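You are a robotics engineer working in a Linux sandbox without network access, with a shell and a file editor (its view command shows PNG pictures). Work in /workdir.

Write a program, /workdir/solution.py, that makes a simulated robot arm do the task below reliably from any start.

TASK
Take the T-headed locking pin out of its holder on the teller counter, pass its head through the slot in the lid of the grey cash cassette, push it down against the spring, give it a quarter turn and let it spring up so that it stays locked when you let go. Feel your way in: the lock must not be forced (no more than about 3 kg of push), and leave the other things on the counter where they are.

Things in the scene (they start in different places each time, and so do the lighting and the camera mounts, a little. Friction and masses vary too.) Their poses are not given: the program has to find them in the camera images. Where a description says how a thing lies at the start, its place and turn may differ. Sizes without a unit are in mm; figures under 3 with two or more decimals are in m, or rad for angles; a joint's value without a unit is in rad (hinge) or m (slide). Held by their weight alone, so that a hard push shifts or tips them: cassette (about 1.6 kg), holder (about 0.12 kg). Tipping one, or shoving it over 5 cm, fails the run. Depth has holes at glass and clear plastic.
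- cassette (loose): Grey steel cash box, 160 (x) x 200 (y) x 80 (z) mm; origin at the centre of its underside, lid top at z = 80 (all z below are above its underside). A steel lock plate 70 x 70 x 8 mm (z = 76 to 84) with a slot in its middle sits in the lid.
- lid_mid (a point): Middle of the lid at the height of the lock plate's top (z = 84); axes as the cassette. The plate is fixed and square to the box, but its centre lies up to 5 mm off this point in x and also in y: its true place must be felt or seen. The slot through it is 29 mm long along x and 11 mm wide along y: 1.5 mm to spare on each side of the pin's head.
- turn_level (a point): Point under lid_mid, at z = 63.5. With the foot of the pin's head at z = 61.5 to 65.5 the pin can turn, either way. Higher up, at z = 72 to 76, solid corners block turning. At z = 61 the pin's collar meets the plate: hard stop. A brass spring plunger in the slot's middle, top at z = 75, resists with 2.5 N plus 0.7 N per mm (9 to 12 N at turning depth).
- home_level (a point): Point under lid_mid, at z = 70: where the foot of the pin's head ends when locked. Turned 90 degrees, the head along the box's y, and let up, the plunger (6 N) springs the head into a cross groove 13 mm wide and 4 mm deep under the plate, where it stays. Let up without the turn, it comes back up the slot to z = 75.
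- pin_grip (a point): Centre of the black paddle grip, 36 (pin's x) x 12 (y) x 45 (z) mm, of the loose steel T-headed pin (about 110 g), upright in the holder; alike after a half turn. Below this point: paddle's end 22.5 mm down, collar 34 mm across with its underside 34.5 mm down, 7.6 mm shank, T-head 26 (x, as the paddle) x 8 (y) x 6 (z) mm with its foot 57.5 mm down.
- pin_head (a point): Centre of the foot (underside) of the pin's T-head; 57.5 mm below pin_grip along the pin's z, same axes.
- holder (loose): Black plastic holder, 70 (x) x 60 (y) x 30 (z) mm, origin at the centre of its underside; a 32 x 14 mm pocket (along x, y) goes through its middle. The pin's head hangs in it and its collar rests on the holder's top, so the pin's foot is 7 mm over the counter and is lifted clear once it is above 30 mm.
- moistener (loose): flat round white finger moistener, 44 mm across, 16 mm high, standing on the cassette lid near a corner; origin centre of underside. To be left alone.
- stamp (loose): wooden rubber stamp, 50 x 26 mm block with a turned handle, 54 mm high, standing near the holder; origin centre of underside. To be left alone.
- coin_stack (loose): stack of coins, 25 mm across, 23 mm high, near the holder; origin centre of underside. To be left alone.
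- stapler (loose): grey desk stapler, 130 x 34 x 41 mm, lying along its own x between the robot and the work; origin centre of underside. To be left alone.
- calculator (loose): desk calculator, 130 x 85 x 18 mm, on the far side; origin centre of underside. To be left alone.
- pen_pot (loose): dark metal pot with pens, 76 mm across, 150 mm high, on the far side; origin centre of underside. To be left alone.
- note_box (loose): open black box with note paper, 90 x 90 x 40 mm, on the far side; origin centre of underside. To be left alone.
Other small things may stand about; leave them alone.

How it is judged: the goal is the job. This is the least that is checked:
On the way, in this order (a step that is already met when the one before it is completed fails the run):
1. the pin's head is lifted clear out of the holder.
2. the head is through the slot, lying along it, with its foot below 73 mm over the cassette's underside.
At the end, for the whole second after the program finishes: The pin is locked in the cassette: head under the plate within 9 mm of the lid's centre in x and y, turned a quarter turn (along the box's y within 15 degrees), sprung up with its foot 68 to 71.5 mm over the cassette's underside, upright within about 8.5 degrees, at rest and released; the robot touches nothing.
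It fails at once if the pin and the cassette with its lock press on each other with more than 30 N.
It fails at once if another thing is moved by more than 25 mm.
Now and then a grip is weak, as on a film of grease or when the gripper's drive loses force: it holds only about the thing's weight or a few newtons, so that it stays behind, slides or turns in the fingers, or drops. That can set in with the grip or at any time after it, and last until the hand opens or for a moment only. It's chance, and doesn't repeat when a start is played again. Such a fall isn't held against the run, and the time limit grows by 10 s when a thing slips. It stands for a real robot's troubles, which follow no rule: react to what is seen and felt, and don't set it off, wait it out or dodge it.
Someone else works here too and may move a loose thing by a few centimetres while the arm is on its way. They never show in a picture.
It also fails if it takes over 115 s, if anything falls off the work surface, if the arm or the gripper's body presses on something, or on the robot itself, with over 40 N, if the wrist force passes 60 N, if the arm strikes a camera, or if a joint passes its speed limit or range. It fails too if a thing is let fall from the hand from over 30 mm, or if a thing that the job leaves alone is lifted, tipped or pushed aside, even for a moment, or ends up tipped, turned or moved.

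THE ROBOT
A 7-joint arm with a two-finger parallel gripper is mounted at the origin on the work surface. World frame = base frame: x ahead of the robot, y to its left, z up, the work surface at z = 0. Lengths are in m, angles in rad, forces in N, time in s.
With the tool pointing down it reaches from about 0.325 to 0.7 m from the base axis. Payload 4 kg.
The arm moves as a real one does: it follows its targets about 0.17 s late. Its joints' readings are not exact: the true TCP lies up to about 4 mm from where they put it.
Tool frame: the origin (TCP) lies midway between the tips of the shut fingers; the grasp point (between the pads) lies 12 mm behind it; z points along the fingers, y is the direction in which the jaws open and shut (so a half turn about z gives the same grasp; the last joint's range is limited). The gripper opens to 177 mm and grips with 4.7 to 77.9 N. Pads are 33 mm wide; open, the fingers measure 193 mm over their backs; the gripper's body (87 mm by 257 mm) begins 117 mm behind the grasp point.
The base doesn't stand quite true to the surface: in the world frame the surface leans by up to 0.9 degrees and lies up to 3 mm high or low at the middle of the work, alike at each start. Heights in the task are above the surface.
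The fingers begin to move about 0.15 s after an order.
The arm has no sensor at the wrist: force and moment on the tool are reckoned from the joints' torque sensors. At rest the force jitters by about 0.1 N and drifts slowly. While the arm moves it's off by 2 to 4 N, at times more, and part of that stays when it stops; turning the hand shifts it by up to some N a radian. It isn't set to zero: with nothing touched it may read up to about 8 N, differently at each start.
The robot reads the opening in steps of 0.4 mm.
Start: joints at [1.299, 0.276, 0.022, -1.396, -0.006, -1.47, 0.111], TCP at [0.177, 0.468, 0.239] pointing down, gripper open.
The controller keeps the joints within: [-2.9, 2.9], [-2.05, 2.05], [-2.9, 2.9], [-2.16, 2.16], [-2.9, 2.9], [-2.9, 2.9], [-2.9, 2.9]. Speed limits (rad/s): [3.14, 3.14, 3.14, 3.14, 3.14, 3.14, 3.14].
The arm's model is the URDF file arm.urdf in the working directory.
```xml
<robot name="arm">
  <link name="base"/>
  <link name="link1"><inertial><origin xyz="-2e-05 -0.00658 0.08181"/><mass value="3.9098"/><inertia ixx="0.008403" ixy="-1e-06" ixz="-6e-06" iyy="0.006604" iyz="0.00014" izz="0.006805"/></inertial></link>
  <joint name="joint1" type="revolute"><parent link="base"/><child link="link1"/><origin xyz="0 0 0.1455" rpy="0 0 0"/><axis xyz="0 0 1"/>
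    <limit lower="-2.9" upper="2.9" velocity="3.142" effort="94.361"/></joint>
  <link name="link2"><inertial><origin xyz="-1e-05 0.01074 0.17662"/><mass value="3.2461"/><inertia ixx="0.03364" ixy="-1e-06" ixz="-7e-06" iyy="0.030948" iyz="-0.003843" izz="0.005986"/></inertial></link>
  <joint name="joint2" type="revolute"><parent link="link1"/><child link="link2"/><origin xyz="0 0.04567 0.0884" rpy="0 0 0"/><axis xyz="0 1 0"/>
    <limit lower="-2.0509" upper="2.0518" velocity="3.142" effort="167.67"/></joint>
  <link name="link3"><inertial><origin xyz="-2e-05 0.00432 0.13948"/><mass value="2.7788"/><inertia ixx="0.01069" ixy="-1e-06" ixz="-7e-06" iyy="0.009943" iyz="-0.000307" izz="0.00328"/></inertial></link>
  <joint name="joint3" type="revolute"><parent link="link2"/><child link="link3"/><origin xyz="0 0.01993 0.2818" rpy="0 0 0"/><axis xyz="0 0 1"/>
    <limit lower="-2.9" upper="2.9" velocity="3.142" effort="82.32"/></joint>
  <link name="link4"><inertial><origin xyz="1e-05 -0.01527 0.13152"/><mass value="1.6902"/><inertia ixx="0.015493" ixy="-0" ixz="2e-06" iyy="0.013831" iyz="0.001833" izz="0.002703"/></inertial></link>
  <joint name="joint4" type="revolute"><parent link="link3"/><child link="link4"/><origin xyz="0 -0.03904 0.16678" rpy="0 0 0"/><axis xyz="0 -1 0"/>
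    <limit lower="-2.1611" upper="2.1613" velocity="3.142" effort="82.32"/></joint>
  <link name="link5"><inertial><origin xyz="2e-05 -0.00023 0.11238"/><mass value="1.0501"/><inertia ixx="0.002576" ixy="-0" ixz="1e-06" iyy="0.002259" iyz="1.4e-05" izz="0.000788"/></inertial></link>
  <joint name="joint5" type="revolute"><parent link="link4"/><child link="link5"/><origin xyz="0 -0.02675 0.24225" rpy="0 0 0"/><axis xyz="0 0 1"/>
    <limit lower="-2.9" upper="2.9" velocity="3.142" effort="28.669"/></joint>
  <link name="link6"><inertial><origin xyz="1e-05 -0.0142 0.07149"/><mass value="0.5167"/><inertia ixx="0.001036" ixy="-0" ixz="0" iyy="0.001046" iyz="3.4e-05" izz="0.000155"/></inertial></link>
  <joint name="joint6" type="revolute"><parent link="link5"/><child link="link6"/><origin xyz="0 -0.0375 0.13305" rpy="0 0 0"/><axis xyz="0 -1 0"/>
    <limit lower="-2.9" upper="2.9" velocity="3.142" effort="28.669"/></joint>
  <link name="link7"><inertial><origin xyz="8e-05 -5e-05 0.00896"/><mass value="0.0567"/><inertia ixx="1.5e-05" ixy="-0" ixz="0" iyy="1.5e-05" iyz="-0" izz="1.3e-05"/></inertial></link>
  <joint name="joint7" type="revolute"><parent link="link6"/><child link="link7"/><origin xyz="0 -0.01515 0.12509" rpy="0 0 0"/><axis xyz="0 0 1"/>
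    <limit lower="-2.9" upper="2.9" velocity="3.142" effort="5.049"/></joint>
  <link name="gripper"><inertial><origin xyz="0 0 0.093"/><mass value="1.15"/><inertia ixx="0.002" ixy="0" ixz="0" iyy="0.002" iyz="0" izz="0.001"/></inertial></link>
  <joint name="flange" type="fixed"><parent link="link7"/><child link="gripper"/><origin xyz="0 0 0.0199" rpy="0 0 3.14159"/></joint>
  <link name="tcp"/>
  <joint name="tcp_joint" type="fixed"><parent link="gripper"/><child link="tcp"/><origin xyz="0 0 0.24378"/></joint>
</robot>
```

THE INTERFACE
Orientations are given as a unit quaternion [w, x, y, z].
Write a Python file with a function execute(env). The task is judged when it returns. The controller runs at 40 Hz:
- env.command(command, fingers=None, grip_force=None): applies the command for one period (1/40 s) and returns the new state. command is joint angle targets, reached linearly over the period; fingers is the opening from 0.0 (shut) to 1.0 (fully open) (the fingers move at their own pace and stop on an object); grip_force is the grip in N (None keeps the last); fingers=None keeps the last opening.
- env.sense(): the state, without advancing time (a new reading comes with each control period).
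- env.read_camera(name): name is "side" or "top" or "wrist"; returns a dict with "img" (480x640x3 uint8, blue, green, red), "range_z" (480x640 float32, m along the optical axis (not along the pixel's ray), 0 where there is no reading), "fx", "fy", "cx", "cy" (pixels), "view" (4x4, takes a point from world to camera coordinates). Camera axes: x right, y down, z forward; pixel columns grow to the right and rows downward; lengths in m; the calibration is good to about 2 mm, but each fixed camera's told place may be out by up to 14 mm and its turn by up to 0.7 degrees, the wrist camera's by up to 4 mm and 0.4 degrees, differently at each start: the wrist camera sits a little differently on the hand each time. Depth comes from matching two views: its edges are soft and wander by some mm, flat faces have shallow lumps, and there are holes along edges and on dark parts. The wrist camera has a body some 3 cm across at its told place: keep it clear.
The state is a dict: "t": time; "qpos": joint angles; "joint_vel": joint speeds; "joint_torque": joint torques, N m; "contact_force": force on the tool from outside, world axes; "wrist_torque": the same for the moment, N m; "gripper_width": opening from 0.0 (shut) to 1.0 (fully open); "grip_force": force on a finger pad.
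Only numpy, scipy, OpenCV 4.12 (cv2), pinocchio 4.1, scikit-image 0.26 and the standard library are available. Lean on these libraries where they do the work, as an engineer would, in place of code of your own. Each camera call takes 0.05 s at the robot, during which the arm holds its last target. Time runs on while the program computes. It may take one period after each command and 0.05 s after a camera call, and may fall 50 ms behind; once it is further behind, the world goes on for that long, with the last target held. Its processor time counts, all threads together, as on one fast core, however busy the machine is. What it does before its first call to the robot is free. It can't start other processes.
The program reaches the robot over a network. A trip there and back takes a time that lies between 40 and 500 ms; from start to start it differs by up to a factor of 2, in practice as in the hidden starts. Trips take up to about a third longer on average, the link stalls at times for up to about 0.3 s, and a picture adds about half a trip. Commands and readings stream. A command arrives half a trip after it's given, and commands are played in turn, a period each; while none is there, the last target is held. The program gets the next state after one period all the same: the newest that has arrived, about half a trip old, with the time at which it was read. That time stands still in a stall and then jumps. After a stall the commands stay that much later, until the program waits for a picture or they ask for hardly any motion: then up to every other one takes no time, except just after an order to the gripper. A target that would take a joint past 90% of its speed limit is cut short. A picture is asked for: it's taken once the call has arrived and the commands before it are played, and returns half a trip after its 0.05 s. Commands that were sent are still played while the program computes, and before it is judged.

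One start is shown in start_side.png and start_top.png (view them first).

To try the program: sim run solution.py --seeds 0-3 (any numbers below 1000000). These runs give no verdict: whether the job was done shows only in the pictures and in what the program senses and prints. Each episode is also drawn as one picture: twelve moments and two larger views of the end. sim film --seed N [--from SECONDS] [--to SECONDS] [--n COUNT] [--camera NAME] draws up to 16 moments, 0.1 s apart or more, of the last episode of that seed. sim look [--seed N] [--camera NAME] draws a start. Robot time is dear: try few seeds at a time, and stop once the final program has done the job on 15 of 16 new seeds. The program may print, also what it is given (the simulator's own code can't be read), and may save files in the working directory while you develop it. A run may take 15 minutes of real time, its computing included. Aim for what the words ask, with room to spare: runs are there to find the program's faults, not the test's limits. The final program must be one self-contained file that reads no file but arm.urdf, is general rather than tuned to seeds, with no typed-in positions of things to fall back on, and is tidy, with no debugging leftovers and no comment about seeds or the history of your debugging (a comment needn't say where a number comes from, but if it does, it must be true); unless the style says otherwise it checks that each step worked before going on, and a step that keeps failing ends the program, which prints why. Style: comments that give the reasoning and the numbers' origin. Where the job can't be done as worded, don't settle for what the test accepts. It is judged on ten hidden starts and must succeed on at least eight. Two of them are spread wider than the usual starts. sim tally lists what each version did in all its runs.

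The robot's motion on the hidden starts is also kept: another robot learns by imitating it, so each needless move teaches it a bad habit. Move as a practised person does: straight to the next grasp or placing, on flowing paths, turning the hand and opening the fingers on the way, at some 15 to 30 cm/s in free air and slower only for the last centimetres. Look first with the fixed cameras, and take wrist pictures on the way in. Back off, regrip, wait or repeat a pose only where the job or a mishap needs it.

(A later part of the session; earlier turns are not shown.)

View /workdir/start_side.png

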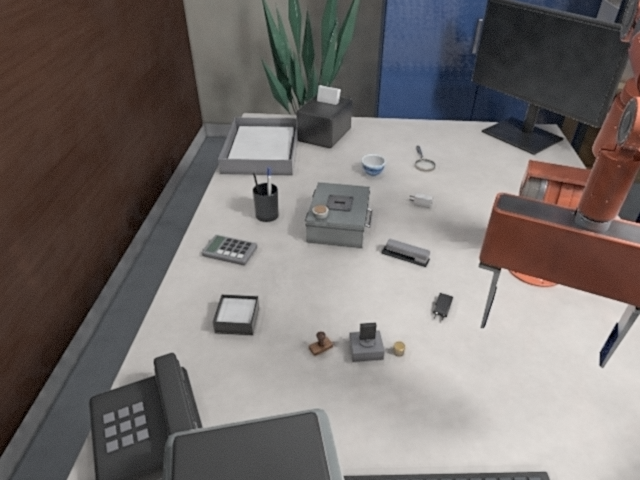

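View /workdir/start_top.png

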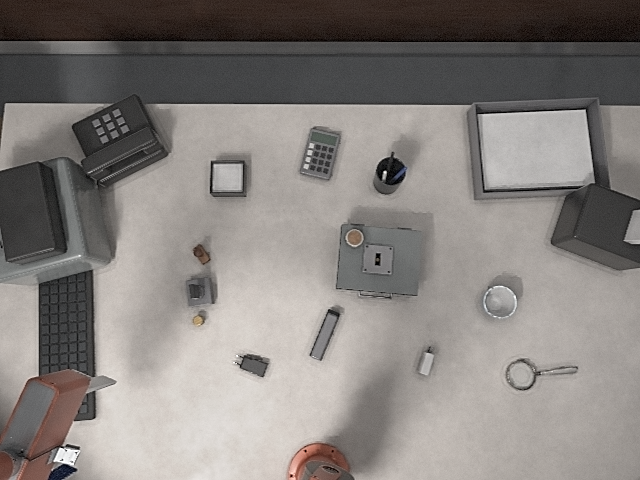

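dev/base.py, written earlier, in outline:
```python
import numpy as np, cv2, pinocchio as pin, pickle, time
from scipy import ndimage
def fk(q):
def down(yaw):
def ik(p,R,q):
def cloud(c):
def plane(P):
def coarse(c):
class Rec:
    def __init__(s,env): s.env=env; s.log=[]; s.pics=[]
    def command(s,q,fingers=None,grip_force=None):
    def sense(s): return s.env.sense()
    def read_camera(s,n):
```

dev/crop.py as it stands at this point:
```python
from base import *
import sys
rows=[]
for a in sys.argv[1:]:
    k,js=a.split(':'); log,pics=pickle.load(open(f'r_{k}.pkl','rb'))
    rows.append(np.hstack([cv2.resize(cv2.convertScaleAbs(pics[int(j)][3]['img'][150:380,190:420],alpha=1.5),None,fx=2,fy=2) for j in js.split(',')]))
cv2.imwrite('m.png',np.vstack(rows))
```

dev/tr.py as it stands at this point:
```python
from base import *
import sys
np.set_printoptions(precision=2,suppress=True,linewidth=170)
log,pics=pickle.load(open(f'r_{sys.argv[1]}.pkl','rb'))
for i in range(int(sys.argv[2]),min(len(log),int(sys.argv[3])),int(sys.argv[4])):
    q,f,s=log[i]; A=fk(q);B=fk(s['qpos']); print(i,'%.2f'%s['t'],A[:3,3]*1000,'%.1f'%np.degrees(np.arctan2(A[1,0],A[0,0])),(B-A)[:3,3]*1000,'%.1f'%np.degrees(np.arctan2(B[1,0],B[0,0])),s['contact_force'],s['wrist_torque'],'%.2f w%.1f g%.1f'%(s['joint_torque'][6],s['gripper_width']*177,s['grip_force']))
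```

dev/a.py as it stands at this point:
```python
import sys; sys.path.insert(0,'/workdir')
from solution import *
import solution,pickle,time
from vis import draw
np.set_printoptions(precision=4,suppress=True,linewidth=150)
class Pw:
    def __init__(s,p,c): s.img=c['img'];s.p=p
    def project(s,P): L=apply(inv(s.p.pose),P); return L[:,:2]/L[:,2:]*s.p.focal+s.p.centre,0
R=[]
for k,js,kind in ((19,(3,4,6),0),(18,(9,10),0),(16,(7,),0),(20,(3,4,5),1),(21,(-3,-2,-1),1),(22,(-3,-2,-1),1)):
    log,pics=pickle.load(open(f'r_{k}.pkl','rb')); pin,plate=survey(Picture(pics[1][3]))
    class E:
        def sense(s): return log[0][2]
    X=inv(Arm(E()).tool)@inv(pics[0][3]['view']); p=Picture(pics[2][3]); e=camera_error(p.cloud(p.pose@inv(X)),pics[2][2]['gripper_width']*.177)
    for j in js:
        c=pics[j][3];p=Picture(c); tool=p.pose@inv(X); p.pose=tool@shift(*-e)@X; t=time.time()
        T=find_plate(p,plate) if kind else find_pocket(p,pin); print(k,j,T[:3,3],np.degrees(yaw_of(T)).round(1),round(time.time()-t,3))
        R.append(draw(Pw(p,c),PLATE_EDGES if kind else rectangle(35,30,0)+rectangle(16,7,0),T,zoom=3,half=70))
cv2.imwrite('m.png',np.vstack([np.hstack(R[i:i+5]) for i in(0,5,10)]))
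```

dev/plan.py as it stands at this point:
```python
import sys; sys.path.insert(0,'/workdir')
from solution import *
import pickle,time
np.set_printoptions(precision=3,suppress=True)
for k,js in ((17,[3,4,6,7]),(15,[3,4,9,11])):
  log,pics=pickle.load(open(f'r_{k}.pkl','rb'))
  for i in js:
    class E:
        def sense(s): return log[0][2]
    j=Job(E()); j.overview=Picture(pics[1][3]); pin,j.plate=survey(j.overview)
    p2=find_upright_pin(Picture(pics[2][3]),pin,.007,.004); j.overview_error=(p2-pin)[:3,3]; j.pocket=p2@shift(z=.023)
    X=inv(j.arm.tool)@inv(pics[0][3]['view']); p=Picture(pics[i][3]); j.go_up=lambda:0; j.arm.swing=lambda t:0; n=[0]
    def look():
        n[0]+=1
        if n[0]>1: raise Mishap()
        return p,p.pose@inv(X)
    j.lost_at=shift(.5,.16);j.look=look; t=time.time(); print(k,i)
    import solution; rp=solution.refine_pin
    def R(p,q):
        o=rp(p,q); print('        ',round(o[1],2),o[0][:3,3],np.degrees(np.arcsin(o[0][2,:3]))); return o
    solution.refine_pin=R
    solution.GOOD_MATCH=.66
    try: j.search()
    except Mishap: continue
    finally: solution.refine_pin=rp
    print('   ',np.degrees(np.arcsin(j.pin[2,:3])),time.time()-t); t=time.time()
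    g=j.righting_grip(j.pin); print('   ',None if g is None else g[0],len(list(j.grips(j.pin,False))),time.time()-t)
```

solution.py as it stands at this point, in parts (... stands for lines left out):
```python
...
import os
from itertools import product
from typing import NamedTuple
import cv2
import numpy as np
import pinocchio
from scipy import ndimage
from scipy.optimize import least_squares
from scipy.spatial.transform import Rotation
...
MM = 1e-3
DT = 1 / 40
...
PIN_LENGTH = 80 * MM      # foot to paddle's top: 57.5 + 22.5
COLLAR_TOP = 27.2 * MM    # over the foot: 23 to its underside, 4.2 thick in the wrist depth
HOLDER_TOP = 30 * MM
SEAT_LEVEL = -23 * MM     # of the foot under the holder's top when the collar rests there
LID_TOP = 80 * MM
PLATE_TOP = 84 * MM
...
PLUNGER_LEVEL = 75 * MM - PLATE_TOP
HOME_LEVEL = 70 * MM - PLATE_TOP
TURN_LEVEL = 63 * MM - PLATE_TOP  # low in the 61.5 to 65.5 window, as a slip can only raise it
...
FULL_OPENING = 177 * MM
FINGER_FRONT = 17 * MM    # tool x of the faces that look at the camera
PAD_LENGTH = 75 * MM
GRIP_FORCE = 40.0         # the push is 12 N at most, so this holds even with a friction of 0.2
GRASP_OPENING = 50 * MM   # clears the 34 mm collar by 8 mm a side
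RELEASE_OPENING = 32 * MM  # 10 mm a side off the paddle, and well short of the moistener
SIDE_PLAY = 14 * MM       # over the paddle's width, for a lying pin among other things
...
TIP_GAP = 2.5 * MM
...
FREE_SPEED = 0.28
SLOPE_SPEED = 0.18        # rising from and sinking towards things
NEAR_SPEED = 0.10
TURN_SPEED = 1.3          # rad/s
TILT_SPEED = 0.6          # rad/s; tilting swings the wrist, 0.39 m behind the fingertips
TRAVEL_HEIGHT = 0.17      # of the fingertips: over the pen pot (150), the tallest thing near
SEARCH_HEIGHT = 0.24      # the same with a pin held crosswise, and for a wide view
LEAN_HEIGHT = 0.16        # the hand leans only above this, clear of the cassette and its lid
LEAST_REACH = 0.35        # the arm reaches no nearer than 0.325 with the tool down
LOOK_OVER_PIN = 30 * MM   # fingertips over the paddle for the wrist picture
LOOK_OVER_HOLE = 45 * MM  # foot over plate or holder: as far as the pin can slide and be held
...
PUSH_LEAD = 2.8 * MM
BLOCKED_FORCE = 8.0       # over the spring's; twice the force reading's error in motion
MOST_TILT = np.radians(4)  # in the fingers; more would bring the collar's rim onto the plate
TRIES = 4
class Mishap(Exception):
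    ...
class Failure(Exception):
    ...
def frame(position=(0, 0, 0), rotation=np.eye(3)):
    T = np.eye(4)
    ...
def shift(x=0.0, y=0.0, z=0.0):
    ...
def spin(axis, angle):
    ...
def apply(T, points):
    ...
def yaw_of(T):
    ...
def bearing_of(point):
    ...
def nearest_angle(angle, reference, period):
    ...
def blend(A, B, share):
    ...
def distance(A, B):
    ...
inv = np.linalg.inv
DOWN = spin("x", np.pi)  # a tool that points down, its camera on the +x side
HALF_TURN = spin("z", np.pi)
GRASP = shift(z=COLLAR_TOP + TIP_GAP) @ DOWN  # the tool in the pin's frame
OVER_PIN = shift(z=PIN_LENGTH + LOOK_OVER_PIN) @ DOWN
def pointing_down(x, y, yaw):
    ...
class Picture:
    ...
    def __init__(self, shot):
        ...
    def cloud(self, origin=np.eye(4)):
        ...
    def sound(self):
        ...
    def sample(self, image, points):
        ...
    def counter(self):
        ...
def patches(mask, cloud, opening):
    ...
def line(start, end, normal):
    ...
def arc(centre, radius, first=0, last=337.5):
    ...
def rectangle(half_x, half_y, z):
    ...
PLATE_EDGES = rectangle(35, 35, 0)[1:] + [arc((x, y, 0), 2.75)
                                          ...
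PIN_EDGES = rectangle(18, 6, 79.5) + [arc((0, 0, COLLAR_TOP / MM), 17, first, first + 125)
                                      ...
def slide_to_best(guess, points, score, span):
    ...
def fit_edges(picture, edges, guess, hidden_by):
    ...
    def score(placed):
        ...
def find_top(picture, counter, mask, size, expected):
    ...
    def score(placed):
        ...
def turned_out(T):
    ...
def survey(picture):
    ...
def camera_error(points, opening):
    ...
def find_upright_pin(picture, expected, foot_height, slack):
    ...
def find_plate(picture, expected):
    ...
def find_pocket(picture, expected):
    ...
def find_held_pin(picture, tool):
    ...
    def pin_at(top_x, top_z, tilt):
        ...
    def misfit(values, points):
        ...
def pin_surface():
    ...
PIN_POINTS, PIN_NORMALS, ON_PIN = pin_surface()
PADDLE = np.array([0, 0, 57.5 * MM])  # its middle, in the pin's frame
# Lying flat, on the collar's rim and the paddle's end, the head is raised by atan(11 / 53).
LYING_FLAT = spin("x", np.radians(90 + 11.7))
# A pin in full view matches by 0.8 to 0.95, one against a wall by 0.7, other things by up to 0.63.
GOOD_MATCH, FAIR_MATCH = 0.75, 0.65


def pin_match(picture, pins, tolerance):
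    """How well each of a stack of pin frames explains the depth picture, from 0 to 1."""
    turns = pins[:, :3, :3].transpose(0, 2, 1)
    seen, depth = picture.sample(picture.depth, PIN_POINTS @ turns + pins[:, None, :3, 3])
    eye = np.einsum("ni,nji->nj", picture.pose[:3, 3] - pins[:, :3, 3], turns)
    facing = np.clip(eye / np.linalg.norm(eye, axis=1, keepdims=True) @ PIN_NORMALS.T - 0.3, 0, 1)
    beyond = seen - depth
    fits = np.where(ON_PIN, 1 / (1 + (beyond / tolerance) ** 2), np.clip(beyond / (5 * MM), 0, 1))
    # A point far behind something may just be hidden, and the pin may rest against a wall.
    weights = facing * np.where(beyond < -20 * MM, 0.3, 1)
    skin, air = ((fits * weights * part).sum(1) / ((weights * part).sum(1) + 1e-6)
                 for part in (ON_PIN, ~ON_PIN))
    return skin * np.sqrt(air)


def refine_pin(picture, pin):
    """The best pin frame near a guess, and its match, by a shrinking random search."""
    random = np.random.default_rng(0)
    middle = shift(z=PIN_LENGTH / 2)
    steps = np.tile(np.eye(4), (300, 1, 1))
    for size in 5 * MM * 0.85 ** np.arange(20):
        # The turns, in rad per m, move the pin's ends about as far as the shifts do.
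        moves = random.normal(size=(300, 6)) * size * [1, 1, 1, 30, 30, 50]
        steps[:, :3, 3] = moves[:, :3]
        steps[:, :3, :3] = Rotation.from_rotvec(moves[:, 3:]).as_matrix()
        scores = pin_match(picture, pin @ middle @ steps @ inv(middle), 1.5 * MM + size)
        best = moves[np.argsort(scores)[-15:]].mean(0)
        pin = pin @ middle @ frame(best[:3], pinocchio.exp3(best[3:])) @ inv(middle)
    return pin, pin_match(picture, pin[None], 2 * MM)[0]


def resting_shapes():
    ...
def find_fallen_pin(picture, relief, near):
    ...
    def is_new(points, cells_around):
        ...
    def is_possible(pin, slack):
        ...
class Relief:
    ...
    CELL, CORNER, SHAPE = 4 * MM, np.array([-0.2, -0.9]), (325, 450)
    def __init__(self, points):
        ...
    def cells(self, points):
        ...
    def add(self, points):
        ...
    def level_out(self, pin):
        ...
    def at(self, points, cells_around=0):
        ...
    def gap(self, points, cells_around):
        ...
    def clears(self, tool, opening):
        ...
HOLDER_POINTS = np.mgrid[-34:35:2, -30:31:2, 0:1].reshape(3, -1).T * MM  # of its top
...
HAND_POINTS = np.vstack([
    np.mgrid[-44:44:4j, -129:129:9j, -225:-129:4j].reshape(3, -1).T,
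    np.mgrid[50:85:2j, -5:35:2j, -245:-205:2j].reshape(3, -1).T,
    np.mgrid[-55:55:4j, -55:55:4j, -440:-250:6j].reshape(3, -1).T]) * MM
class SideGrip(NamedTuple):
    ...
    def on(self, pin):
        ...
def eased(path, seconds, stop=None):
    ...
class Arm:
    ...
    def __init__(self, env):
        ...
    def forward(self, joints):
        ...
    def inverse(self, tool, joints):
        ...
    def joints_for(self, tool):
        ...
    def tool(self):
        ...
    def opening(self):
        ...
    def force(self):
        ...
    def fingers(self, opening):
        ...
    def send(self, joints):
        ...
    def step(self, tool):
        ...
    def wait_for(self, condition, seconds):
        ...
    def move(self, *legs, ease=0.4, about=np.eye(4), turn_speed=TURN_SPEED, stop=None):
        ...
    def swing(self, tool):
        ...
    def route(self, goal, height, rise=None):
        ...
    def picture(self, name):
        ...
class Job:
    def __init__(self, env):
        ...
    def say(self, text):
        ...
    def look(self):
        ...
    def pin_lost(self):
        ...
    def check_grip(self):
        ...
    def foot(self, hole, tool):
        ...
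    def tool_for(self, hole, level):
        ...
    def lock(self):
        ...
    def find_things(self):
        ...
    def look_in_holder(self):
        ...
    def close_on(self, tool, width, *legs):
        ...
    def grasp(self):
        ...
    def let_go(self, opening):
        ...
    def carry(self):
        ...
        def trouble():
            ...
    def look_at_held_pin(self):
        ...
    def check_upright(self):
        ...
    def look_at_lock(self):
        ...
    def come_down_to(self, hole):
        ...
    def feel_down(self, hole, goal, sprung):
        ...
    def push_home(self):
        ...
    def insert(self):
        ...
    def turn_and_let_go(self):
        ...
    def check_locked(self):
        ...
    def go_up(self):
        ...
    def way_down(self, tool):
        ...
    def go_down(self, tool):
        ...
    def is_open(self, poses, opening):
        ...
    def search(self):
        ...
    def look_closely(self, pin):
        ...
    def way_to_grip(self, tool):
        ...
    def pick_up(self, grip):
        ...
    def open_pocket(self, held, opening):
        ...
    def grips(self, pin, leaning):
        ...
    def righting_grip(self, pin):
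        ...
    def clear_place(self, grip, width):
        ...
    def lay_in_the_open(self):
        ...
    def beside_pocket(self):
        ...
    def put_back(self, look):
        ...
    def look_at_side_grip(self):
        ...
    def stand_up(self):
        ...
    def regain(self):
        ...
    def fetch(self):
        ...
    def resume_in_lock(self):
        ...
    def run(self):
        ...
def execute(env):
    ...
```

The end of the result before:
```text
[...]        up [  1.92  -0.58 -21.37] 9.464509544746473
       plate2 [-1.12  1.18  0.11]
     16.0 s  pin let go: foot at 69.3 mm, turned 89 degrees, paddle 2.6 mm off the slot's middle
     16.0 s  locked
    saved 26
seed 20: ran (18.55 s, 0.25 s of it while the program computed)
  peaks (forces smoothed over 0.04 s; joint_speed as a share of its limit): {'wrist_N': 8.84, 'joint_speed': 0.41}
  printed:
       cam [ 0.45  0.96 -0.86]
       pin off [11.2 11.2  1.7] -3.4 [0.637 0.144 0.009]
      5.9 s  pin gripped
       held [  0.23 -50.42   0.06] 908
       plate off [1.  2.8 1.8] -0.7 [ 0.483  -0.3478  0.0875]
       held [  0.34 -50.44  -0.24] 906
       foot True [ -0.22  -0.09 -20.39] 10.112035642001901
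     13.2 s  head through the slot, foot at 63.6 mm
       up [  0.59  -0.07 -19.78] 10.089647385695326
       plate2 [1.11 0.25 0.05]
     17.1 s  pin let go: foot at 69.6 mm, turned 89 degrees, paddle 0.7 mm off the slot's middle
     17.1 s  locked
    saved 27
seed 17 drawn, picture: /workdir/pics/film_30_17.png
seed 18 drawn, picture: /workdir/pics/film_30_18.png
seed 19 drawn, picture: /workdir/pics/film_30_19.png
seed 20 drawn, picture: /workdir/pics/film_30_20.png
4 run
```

```bash
cd /workdir/dev; python3 - <<'E'
from base import *
np.set_printoptions(precision=1,suppress=True,linewidth=170)
for k in (24,25,26,27,28):
    log,pics=pickle.load(open(f'r_{k}.pkl','rb'))
    i=[i for i,l in enumerate(log) if l[1]][-1]; z0=fk(log[i-25][2]['qpos'])[2,3]
    print(k,[(round((fk(s['qpos'])[2,3]-z0)*1000,1),round(float(s['contact_force'][2]),1),round(s['gripper_width']*177)) for q,f,s in log[i:i+32:3]].__repr__().replace('np.float64',''))
log,pics=pickle.load(open(f'r_23.pkl','rb')); print([p[1] for p in pics])
E
python3 crop.py 23:8,9,10,11; python3 tr.py 23 1050 1250 5 | cut -c1-150
```

View /workdir/dev/m.png

```text
24 [((1.6), 9.7, 12), ((2.5), 8.6, 12), ((3.2), 8.0, 12), ((3.5), 7.8, 12), ((4.2), 7.3, 12), ((4.2), 5.5, 19), ((4.6), 1.6, 28), ((4.7), 1.3, 31), ((5.7), 0.8, 32), ((6.6), 0.8, 32), ((7.6), 0.9, 32)]
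25 [((0.7), 8.2, 12), ((1.6), 7.4, 12), ((2.7), 6.2, 12), ((3.2), 5.5, 12), ((3.8), 4.9, 12), ((3.8), 0.0, 13), ((3.8), 0.2, 21), ((3.8), 0.1, 31), ((4.4), -0.6, 32), ((5.3), -0.7, 32), ((6.4), -0.9, 32)]
26 [((0.5), 12.0, 12), ((1.9), 10.5, 12), ((3.3), 9.5, 12), ((4.7), 8.9, 12), ((5.4), 8.6, 12), ((5.9), 7.1, 12), ((5.9), 3.7, 24), ((6.3), 3.1, 30), ((7.1), 3.0, 31), ((8.1), 2.7, 32), ((8.3), 2.8, 32)]
27 [((1.1), 9.4, 12), ((1.8), 8.7, 12), ((2.9), 7.6, 12), ((3.4), 7.6, 12), ((3.9), 7.3, 12), ((3.7), 4.5, 17), ((3.9), 1.7, 21), ((4.0), 1.2, 31), ((5.4), 1.4, 32), ((6.2), 0.9, 32), ((7.1), 0.4, 32)]
28 [((-0.1), 7.5, 12), ((0.3), 6.6, 12), ((1.2), 5.6, 12), ((2.1), 4.9, 12), ((3.2), 3.9, 12), ((3.5), 3.8, 12), ((4.1), 3.3, 12), ((4.2), 1.4, 23), ((4.3), -2.4, 30), ((5.1), -2.2, 32), ((6.4), -1.9, 32)]
[0, 0, 141, 427, 465, 525, 563, 617, 752, 1062, 1177, 1291, 1407]
1050 34.38 [ 393.83 -251.17  145.92] 65.4 [-0.78 -1.4  80.8 ] 65.1 [-4.39  1.56 -2.4 ] [-0.09 -0.04  0.23] 0.38 w35.6 g40.0
1055 34.50 [ 393.83 -251.17  132.94] 65.4 [-0.41 -0.71 77.47] 65.0 [-3.78  2.46 -1.38] [ 0.07 -0.09  0.2 ] 0.38 w35.6 g40.0
1060 34.64 [ 393.83 -251.17  130.25] 65.4 [ 0.89  0.2  55.88] 65.0 [-3.36  2.15 -4.19] [ 0.04 -0.07  0.17] 0.33 w35.6 g40.0
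1065 35.56 [ 394.05 -250.63  129.56] 65.4 [ 0.   -0.47  0.8 ] 65.4 [-2.21  4.15 -1.57] [ 0.31 -0.15  0.14] 0.14 w35.6 g40.0
1070 35.68 [ 395.88 -246.03  123.85] 65.2 [-1.87 -5.07  6.45] 65.4 [-2.27  4.19 -1.62] [ 0.28 -0.15  0.15] 0.07 w35.6 g40.0
1075 35.81 [ 398.74 -238.86  114.94] 64.9 [ -4.75 -12.24  15.33] 65.4 [-2.16  4.11 -1.67] [ 0.29 -0.16  0.15] 0.01 w35.6 g40.0
1080 35.89 [ 401.63 -231.61  105.94] 64.7 [ -7.7  -19.48  24.28] 65.4 [-2.36  4.34 -1.52] [ 0.29 -0.14  0.15] -0.04 w35.6 g40.0
1085 36.03 [ 404.1  -225.42   97.37] 64.5 [ -9.04 -23.78  30.05] 65.4 [-2.92  2.36 -1.36] [ 0.26 -0.15  0.17] -0.01 w35.6 g40.0
1090 36.18 [ 404.78 -223.67   90.64] 64.4 [ -7.32 -18.4   27.95] 65.1 [-2.53  1.07 -3.58] [ 0.12 -0.1   0.12] -0.05 w35.6 g40.0
1095 36.30 [ 404.77 -223.66   85.5 ] 64.4 [ -4.91 -12.    24.96] 64.9 [-3.98  1.77 -3.21] [ 0.09 -0.11  0.23] 0.09 w35.6 g40.0
1100 36.36 [ 404.77 -223.67   84.05] 64.4 [-3.66 -8.82 22.31] 64.8 [-3.91  1.98 -3.01] [ 0.1  -0.11  0.22] 0.05 w35.6 g40.0
1105 36.54 [ 404.76 -223.67   82.54] 64.4 [-1.42 -2.88 12.43] 64.3 [-3.73  1.89 -3.52] [ 0.02 -0.09  0.21] 0.06 w35.6 g40.0
1110 36.64 [ 404.75 -223.68   79.6 ] 64.4 [-1.01 -1.87 10.44] 64.3 [-2.94  2.56 -3.09] [ 0.04 -0.09  0.17] 0.05 w35.6 g40.0
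1115 36.78 [ 404.74 -223.68   77.25] 64.4 [-0.56 -0.87  8.29] 64.3 [-2.88  1.69 -3.65] [ 0.01 -0.07  0.16] 0.01 w35.6 g40.0
1120 36.91 [ 404.74 -223.68   76.88] 64.4 [-0.31 -0.78  7.01] 64.3 [-3.26  1.1  -3.68] [-0.03 -0.07  0.18] 0.16 w35.6 g40.0
1125 37.05 [ 404.74 -223.68   76.86] 64.4 [-0.27 -0.6   4.37] 64.3 [-3.05  2.01 -3.99] [-0.04 -0.07  0.17] 0.28 w35.6 g40.0
1130 37.15 [ 404.74 -223.68   76.86] 64.4 [-0.34 -0.7   3.67] 64.3 [-3.83  2.03  8.92] [-0.41  0.24  0.17] 0.35 w35.6 g40.0
1135 37.29 [ 404.74 -223.68   77.63] 64.4 [-0.41 -1.07  2.71] 64.4 [-5.21  3.93 16.27] [-0.05  0.91  0.09] 0.32 w35.6 g40.0
1140 37.43 [ 404.76 -223.67   81.32] 64.4 [-0.31 -0.85 -1.01] 64.4 [-5.69  4.03 16.88] [-0.18  1.13  0.07] 0.27 w35.6 g40.0
1145 37.57 [ 404.77 -223.67   87.16] 64.4 [-0.36 -0.92 -6.86] 64.4 [-5.84  4.14 16.98] [-0.11  1.12  0.07] 0.32 w35.6 g40.0
1150 37.67 [ 404.39 -224.49   93.65] 64.4 [  0.02  -0.09 -13.35] 64.4 [-5.77  4.19 16.89] [-0.11  1.12  0.08] 0.33 w35.6 g40.0
1155 37.82 [ 402.49 -228.49  101.81] 64.4 [  1.91   4.06 -21.42] 64.4 [-3.42  3.05 11.88] [-0.29  0.37  0.16] 0.10 w35.6 g40.0
1160 37.94 [ 399.47 -234.84  111.18] 64.4 [  4.25  10.98 -30.2 ] 64.2 [-2.24  1.43 -4.89] [-0.07 -0.15  0.17] -0.00 w35.6 g40.0
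1165 38.06 [ 396.45 -241.19  120.34] 64.4 [  4.73  18.55 -34.58] 64.3 [-4.37  2.56 -5.7 ] [-0.09  0.04  0.19] 0.00 w35.6 g40.0
1170 38.17 [ 394.55 -245.2   126.12] 64.4 [  9.67  21.12 -32.54] 64.6 [-2.9   3.03 -5.5 ] [-0.13 -0.18  0.24] 0.07 w35.6 g40.0
1175 38.30 [ 394.15 -246.03  127.32] 64.4 [  8.52  17.59 -24.26] 64.6 [-2.81  3.87 -5.67] [-0.15 -0.04  0.17] 0.04 w35.6 g40.0
1180 38.98 [ 394.39 -245.54  126.6 ] 64.4 [-0.19 -0.35  0.54] 64.4 [-3.41  2.4  -4.08] [-0.05 -0.07  0.19] 0.02 w35.6 g40.0
1185 39.09 [ 396.4  -241.36  120.54] 64.6 [-2.19 -4.54  6.67] 64.4 [-3.37  2.28 -4.02] [-0.05 -0.07  0.18] 0.05 w35.6 g40.0
1190 39.27 [ 399.54 -234.84  111.08] 64.9 [ -5.3  -11.06  16.18] 64.4 [-3.44  2.36 -4.03] [-0.06 -0.05  0.2 ] 0.07 w35.6 g40.0
1195 39.38 [ 402.61 -228.47  101.64] 65.1 [ -8.38 -17.43  25.63] 64.4 [-3.38  2.42 -4.05] [-0.05 -0.07  0.2 ] 0.19 w35.6 g40.0
1200 39.43 [ 404.2  -225.2    93.86] 65.3 [ -9.92 -20.7   33.39] 64.4 [-3.71  2.5  -4.04] [-0.04 -0.04  0.19] 0.34 w35.6 g40.0
1205 39.59 [ 404.29 -225.     87.94] 65.3 [ -5.66 -16.38  33.84] 64.5 [-2.82  0.31 -1.98] [-0.01 -0.17  0.2 ] 0.30 w35.6 g40.0
1210 39.75 [ 404.28 -225.02   84.94] 65.3 [-3.28 -8.27 26.18] 64.9 [-4.27  1.9  -2.9 ] [ 0.05 -0.06  0.21] 0.38 w35.6 g40.0
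1215 39.85 [ 404.28 -225.02   84.09] 65.3 [-1.55 -4.68 21.45] 65.1 [-4.34  1.53 -2.19] [ 0.04 -0.09  0.23] 0.39 w35.6 g40.0
1220 40.00 [ 404.27 -225.03   81.28] 65.3 [ 0.25 -0.04 14.85] 65.4 [-3.64  2.44 -2.4 ] [ 0.06 -0.09  0.21] 0.37 w35.6 g40.0
1225 40.14 [ 404.27 -225.04   78.42] 65.3 [ 0.4   0.68 10.69] 65.4 [-3.82  2.35 -3.42] [ 0.01 -0.09  0.21] 0.38 w35.6 g40.0
1230 40.25 [ 404.27 -225.04   77.62] 65.3 [0.28 0.58 8.49] 65.4 [-3.49  3.08 -3.97] [-0.04 -0.07  0.21] 0.36 w35.6 g40.0
1235 40.38 [ 404.27 -225.04   77.56] 65.3 [0.29 0.28 6.36] 65.3 [-3.99  2.81 -3.43] [-0.03 -0.07  0.22] 0.37 w35.6 g40.0
1240 40.50 [ 404.27 -225.04   77.55] 65.3 [0.25 0.28 3.84] 65.3 [-3.89  3.35 -3.74] [-0.05 -0.08  0.23] 0.34 w35.6 g40.0
1245 40.62 [ 404.27 -225.04   77.58] 65.3 [ 0.1  -0.06  2.95] 65.4 [-3.28  4.85  8.79] [0.04 0.18 0.17] 0.34 w35.6 g40.0
```

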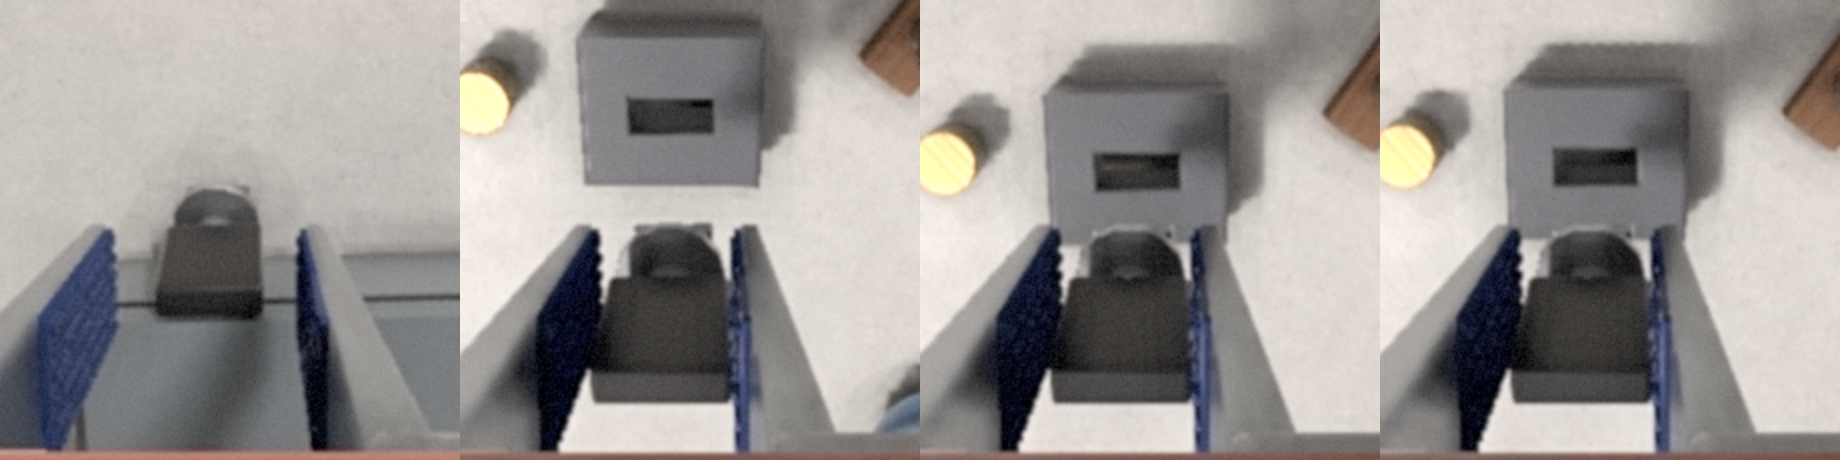

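```bash
cd /workdir/dev; cat > a.py <<'E'
import sys; sys.path.insert(0,'/workdir')
from solution import *
import solution,pickle,time
np.set_printoptions(precision=1,suppress=True,linewidth=150)
log,pics=pickle.load(open(f'r_23.pkl','rb'))
class E:
    def sense(s): return log[0][2]
X=inv(Arm(E()).tool)@inv(pics[0][3]['view']); p=Picture(pics[2][3]); e=camera_error(p.cloud(p.pose@inv(X)),pics[2][2]['gripper_width']*.177)
R=[]
for j in (9,10):
    c=pics[j][3];p=Picture(c); tool=p.pose@inv(X); p.pose=tool@shift(*-e)@X
    P=p.cloud(tool)*1000; print(P[258:356:4,296])
    for t in (5,15,25):
        H=shift(-12,0,0)*0+shift(-.012,0,-.04)@spin('y',np.radians(t))@shift(z=.08)@DOWN@spin('z',np.pi/2)
        T,m=refine_pin(p,tool@H); h=inv(tool)@T; print(round(m,2),h[:3,3]*1000,np.degrees(np.arcsin(h[:2,2])))
    L=apply(inv(p.pose)@T,PIN_POINTS); uv=L[:,:2]/L[:,2:]*p.focal+p.centre; m=np.array([295,300])
    im=cv2.resize(cv2.getRectSubPix(cv2.convertScaleAbs(c['img'],alpha=2),(131,131),(295.,300.)),None,fx=6,fy=6)
    for q,o in zip((uv-m+65.5)*6,ON_PIN):
        if o: cv2.circle(im,tuple(q.astype(int).tolist()),2,(255,0,255),-1)
    R.append(im)
cv2.imwrite('m.png',np.hstack(R))
E
python3 a.py
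```

View /workdir/dev/m.png

```text
[[  -4.2   -2.3   99. ]
 [  11.5    1.5   19.1]
 [   9.6    1.6   16.8]
 [   7.     1.5   17.2]
 [   4.4    1.5   17.9]
 [   1.7    1.4   18.5]
 [  -0.2    1.5   16.4]
 [  -1.1    1.7   11. ]
 [  -2.6    1.9    7.7]
 [  -3.9    2.     4.2]
 [  -4.2    2.3   -2. ]
 [  -5.7    2.4   -4.5]
 [  -6.5    2.6   -8.8]
 [  -7.3    2.8  -13. ]
 [  -8.6    2.9  -15.6]
 [  -9.7    3.   -18.6]
 [ -10.7    3.1  -21.8]
 [ -11.4    3.3  -25.4]
 [ -12.7    3.4  -27.6]
 [ -13.2    3.5  -31.3]
 [ -15.2    3.5  -31.6]
 [ -17.9    3.5  -30.3]
 [ -20.     3.4  -30.4]
 [ -27.9    2.8  -18.3]
 [-115.3   -5.9  157.6]]
0.66 [-11.9  -0.   48.7] [-3.3  0.4]
0.66 [-9.2  3.2 48.3] [-5.1 -2. ]
0.32 [27.5 -5.8 34.3] [-36.8   4.8]
[[  -2.7   -2.    92.3]
 [  10.1    1.2   25. ]
 [   9.4    1.5   17.8]
 [   7.3    1.6   16.1]
 [   4.2    1.4   18.7]
 [   1.9    1.5   17.6]
 [   0.3    1.6   14.7]
 [  -1.1    1.7   11. ]
 [  -3.     1.8    9.1]
 [  -3.3    2.1    2.4]
 [  -4.4    2.3   -1.4]
 [  -5.8    2.4   -4.4]
 [  -6.6    2.6   -8.7]
 [  -7.7    2.7  -11.9]
 [  -8.5    2.9  -15.9]
 [  -9.8    3.   -18.3]
 [ -10.4    3.2  -22.6]
 [ -11.4    3.3  -25.4]
 [ -12.7    3.4  -27.5]
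 [ -13.5    3.5  -30.7]
 [ -15.5    3.5  -30.9]
 [ -17.7    3.5  -30.9]
 [ -20.7    3.4  -29. ]
 [ -37.1    1.9    1.1]
 [-101.4   -4.5  129. ]]
0.67 [-9.6  0.6 48.7] [-4.9  0.1]
0.67 [-9.6  0.6 48.7] [-5.   0.2]
0.32 [26.9 -6.3 35. ] [-33.4   5.5]
```

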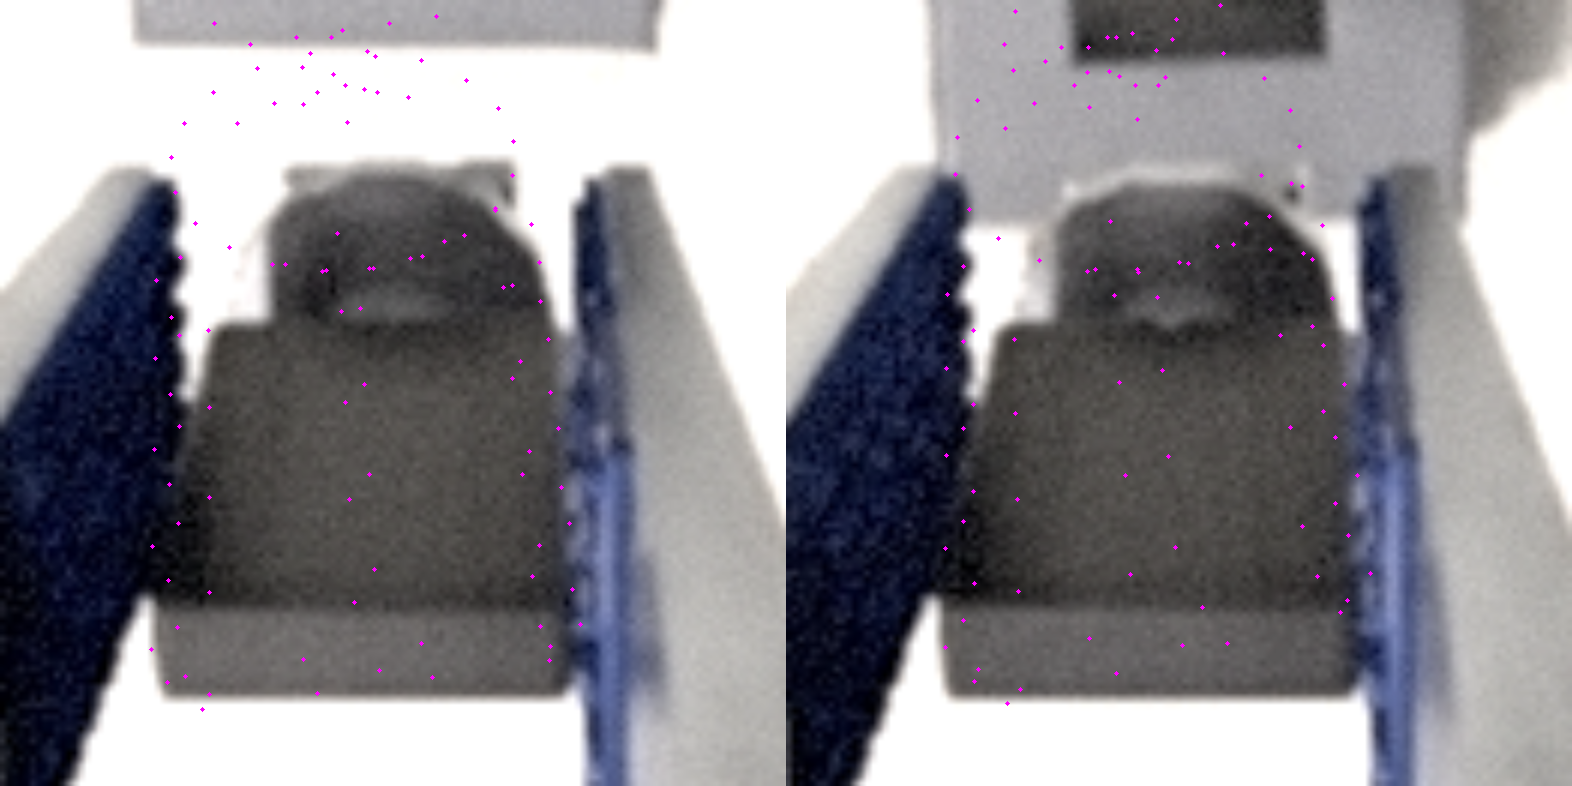

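```bash
cd /workdir; python3 - <<'E'
s=open('solution.py').read()
a=s.index("def pin_match"); b=s.index("def refine_pin")
s=s[:a]+'''def pin_match(picture, pins, tolerance, like=None):
    """How well each of a stack of pin frames explains the depth picture, from 0 to 1.

    Faces count as far as they look at the camera. Frames that vie with each other in a search
    all take that from the frame `like`, or one could win by turning a misfit out of sight."""
    seen, depth = picture.sample(picture.depth, PIN_POINTS @ pins[:, :3, :3].transpose(0, 2, 1)
                                 + pins[:, None, :3, 3])
    beyond = seen - depth
    viewed = pins if like is None else like[None]
    eye = np.einsum("ni,nij->nj", picture.pose[:3, 3] - viewed[:, :3, 3], viewed[:, :3, :3])
    facing = eye / np.linalg.norm(eye, axis=1, keepdims=True) @ PIN_NORMALS.T
    off_face = beyond * np.maximum(facing, 0.4)
    fits = np.where(ON_PIN, 1 / (1 + (off_face / tolerance) ** 2), np.clip(beyond / (5 * MM), 0, 1))
    # A point far behind something may just be hidden, and the pin may rest against a wall.
    weights = np.clip(facing - 0.2, 0, 1) * np.where(beyond < -20 * MM, 0.3, 1)
    skin, air = ((fits * weights * part).sum(1) / ((weights * part).sum(1) + 1e-6)
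                 for part in (ON_PIN, ~ON_PIN))
    return skin * np.sqrt(air)


'''+s[b:]
s=s.replace("1.5 * MM + size)","1.5 * MM + size, pin)")
open('solution.py','w').write(s)
E
cd dev; python3 a.py; sed -i 's/^for k,js in .*/for k,js in ((11,[-2]),(12,[-2]),(13,[-2]),(14,[-2]),(16,[3]),(17,[3,4,5,6,7]),(23,[3,4,5,6,7]),(2,[-1])):/; s/j.lost_at=shift(.5,.16);/j.lost_at=p.pose;/; s/pics\[1\]\[3\]/pics[1][3]/' plan.py; OMP_NUM_THREADS=1 python3 plan.py | awk '/^        /{printf "%s ",$1;next}{print}'
```

```text
[[  -4.2   -2.3   99. ]
 [  11.5    1.5   19.1]
 [   9.6    1.6   16.8]
 [   7.     1.5   17.2]
 [   4.4    1.5   17.9]
 [   1.7    1.4   18.5]
 [  -0.2    1.5   16.4]
 [  -1.1    1.7   11. ]
 [  -2.6    1.9    7.7]
 [  -3.9    2.     4.2]
 [  -4.2    2.3   -2. ]
 [  -5.7    2.4   -4.5]
 [  -6.5    2.6   -8.8]
 [  -7.3    2.8  -13. ]
 [  -8.6    2.9  -15.6]
 [  -9.7    3.   -18.6]
 [ -10.7    3.1  -21.8]
 [ -11.4    3.3  -25.4]
 [ -12.7    3.4  -27.6]
 [ -13.2    3.5  -31.3]
 [ -15.2    3.5  -31.6]
 [ -17.9    3.5  -30.3]
 [ -20.     3.4  -30.4]
 [ -27.9    2.8  -18.3]
 [-115.3   -5.9  157.6]]
0.71 [-0.2  0.7 47.4] [-12.8  -0. ]
0.71 [-0.3  0.7 47.4] [-12.7  -0.1]
0.37 [28.6 -7.  33.2] [-38.    5.7]
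[[  -2.7   -2.    92.3]
 [  10.1    1.2   25. ]
 [   9.4    1.5   17.8]
 [   7.3    1.6   16.1]
 [   4.2    1.4   18.7]
 [   1.9    1.5   17.6]
 [   0.3    1.6   14.7]
 [  -1.1    1.7   11. ]
 [  -3.     1.8    9.1]
 [  -3.3    2.1    2.4]
 [  -4.4    2.3   -1.4]
 [  -5.8    2.4   -4.4]
 [  -6.6    2.6   -8.7]
 [  -7.7    2.7  -11.9]
 [  -8.5    2.9  -15.9]
 [  -9.8    3.   -18.3]
 [ -10.4    3.2  -22.6]
 [ -11.4    3.3  -25.4]
 [ -12.7    3.4  -27.5]
 [ -13.5    3.5  -30.7]
 [ -15.5    3.5  -30.9]
 [ -17.7    3.5  -30.9]
 [ -20.7    3.4  -29. ]
 [ -37.1    1.9    1.1]
 [-101.4   -4.5  129. ]]
0.7 [-0.3  1.6 47.3] [-12.6  -1. ]
0.69 [-0.3  1.6 47.3] [-12.5  -1. ]
0.33 [28.9 -6.3 33. ] [-38.2   5.4]
11 -2
0.8 0.55 0.42 0.37 0.37 0.39    search [ 0.657 -0.043] 0.8045560505422774 [0.561 0.076 0.025]
    [ -1.5   78.39 -11.51] 1.5899293422698975
    None 16 0.08278298377990723
12 -2
0.95 0.95 0.52 0.45 0.42 0.37    search [ 0.511 -0.247] 0.9471752448417607 [ 0.465 -0.335  0.111]
    [  3.46   70.695 -18.968] 1.336073637008667
    None 6 0.03860616683959961
13 -2
0.91 0.91 0.51 0.55 0.43 0.43    search [0.536 0.127] 0.9128825352826744 [0.645 0.135 0.019]
    [ -0.137  79.592 -10.407] 1.2022466659545898
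    None 16 0.08307838439941406
14 -2
0.89 0.49 0.5 0.44 0.4 0.3    search [ 0.473 -0.004] 0.8919452030854986 [0.391 0.083 0.022]
    [ -0.71   78.896 -11.081] 1.3642735481262207
    SideGrip(station=np.float64(0.0575), lean=np.float64(0.7330382858376184), ahead=0.0, turned=False) 18 0.10635137557983398
16 3
0.81 0.55 0.48 0.55    search [ 0.523 -0.158] 0.8095392612390722 [ 0.525 -0.099  0.027]
    [ -1.342  78.964 -10.952] 1.1829509735107422
    None 18 0.09156489372253418
17 3
0.52 0.52 0.66 0.55 0.54 0.49    search [0.506 0.045] 0.6639513112136305 [0.482 0.112 0.   ]
    [-0.127 13.106 76.894] 0.7902333736419678
    SideGrip(station=0.046, lean=0, ahead=0.014, turned=False) 4 0.039661407470703125
17 4
0.61 0.68 0.62 0.53 0.68 0.61    search [ 0.471 -0.102] 0.6820560757158793 [0.482 0.115 0.   ]
    [ 0.681 10.655 79.323] 1.0675523281097412
    None 0 0.009665250778198242
17 5
0.52 0.45 0.48 0.43    search [0.539 0.202] 0.521325035017061 [0.483 0.1   0.064]
17 6
0.48 0.55 0.42 0.51 0.58 0.52    search [0.633 0.109] 0.5791713572010939 [0.488 0.11  0.001]
17 7
0.69 0.49 0.5 0.44 0.47 0.38    search [0.401 0.111] 0.6890512303454093 [ 0.482  0.114 -0.   ]
    [ 0.171 12.149 77.85 ] 0.8587241172790527
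    SideGrip(station=0.046, lean=0, ahead=0.014, turned=False) 4 0.041268348693847656
23 3
0.5 0.63 0.56 0.58 0.53 0.44    search [0.506 0.045] 0.6341219742464768 [0.475 0.114 0.001]
23 4
0.66 0.63 0.58 0.66 0.62 0.6    search [ 0.471 -0.102] 0.6592805143373025 [0.474 0.112 0.001]
23 5
0.48 0.39 0.51 0.49    search [0.539 0.202] 0.5072158294834025 [0.461 0.112 0.063]
23 6
0.67 0.4 0.41 0.54 0.4 0.43    search [0.632 0.109] 0.666401258744828 [0.474 0.112 0.001]
    [ 2.704 15.174 74.575] 0.8898129463195801
    SideGrip(station=0.057, lean=0, ahead=0.014, turned=False) 6 0.049260854721069336
23 7
0.5 0.49 0.6 0.45 0.69 0.42    search [0.403 0.111] 0.6864899090892783 [0.475 0.111 0.001]
    [ 1.424 14.495 75.432] 0.882286548614502
    SideGrip(station=0.057, lean=0, ahead=0.014, turned=False) 6 0.05100083351135254
2 -1
0.95 0.61 0.5 0.95 0.42 0.56    search [ 0.506 -0.159] 0.9533034963484643 [ 0.507 -0.285  0.074]
    [-0.551 -1.292 88.595] 0.9566524028778076
    SideGrip(station=0.057, lean=0, ahead=0.0, turned=False) 18 0.09157133102416992
```

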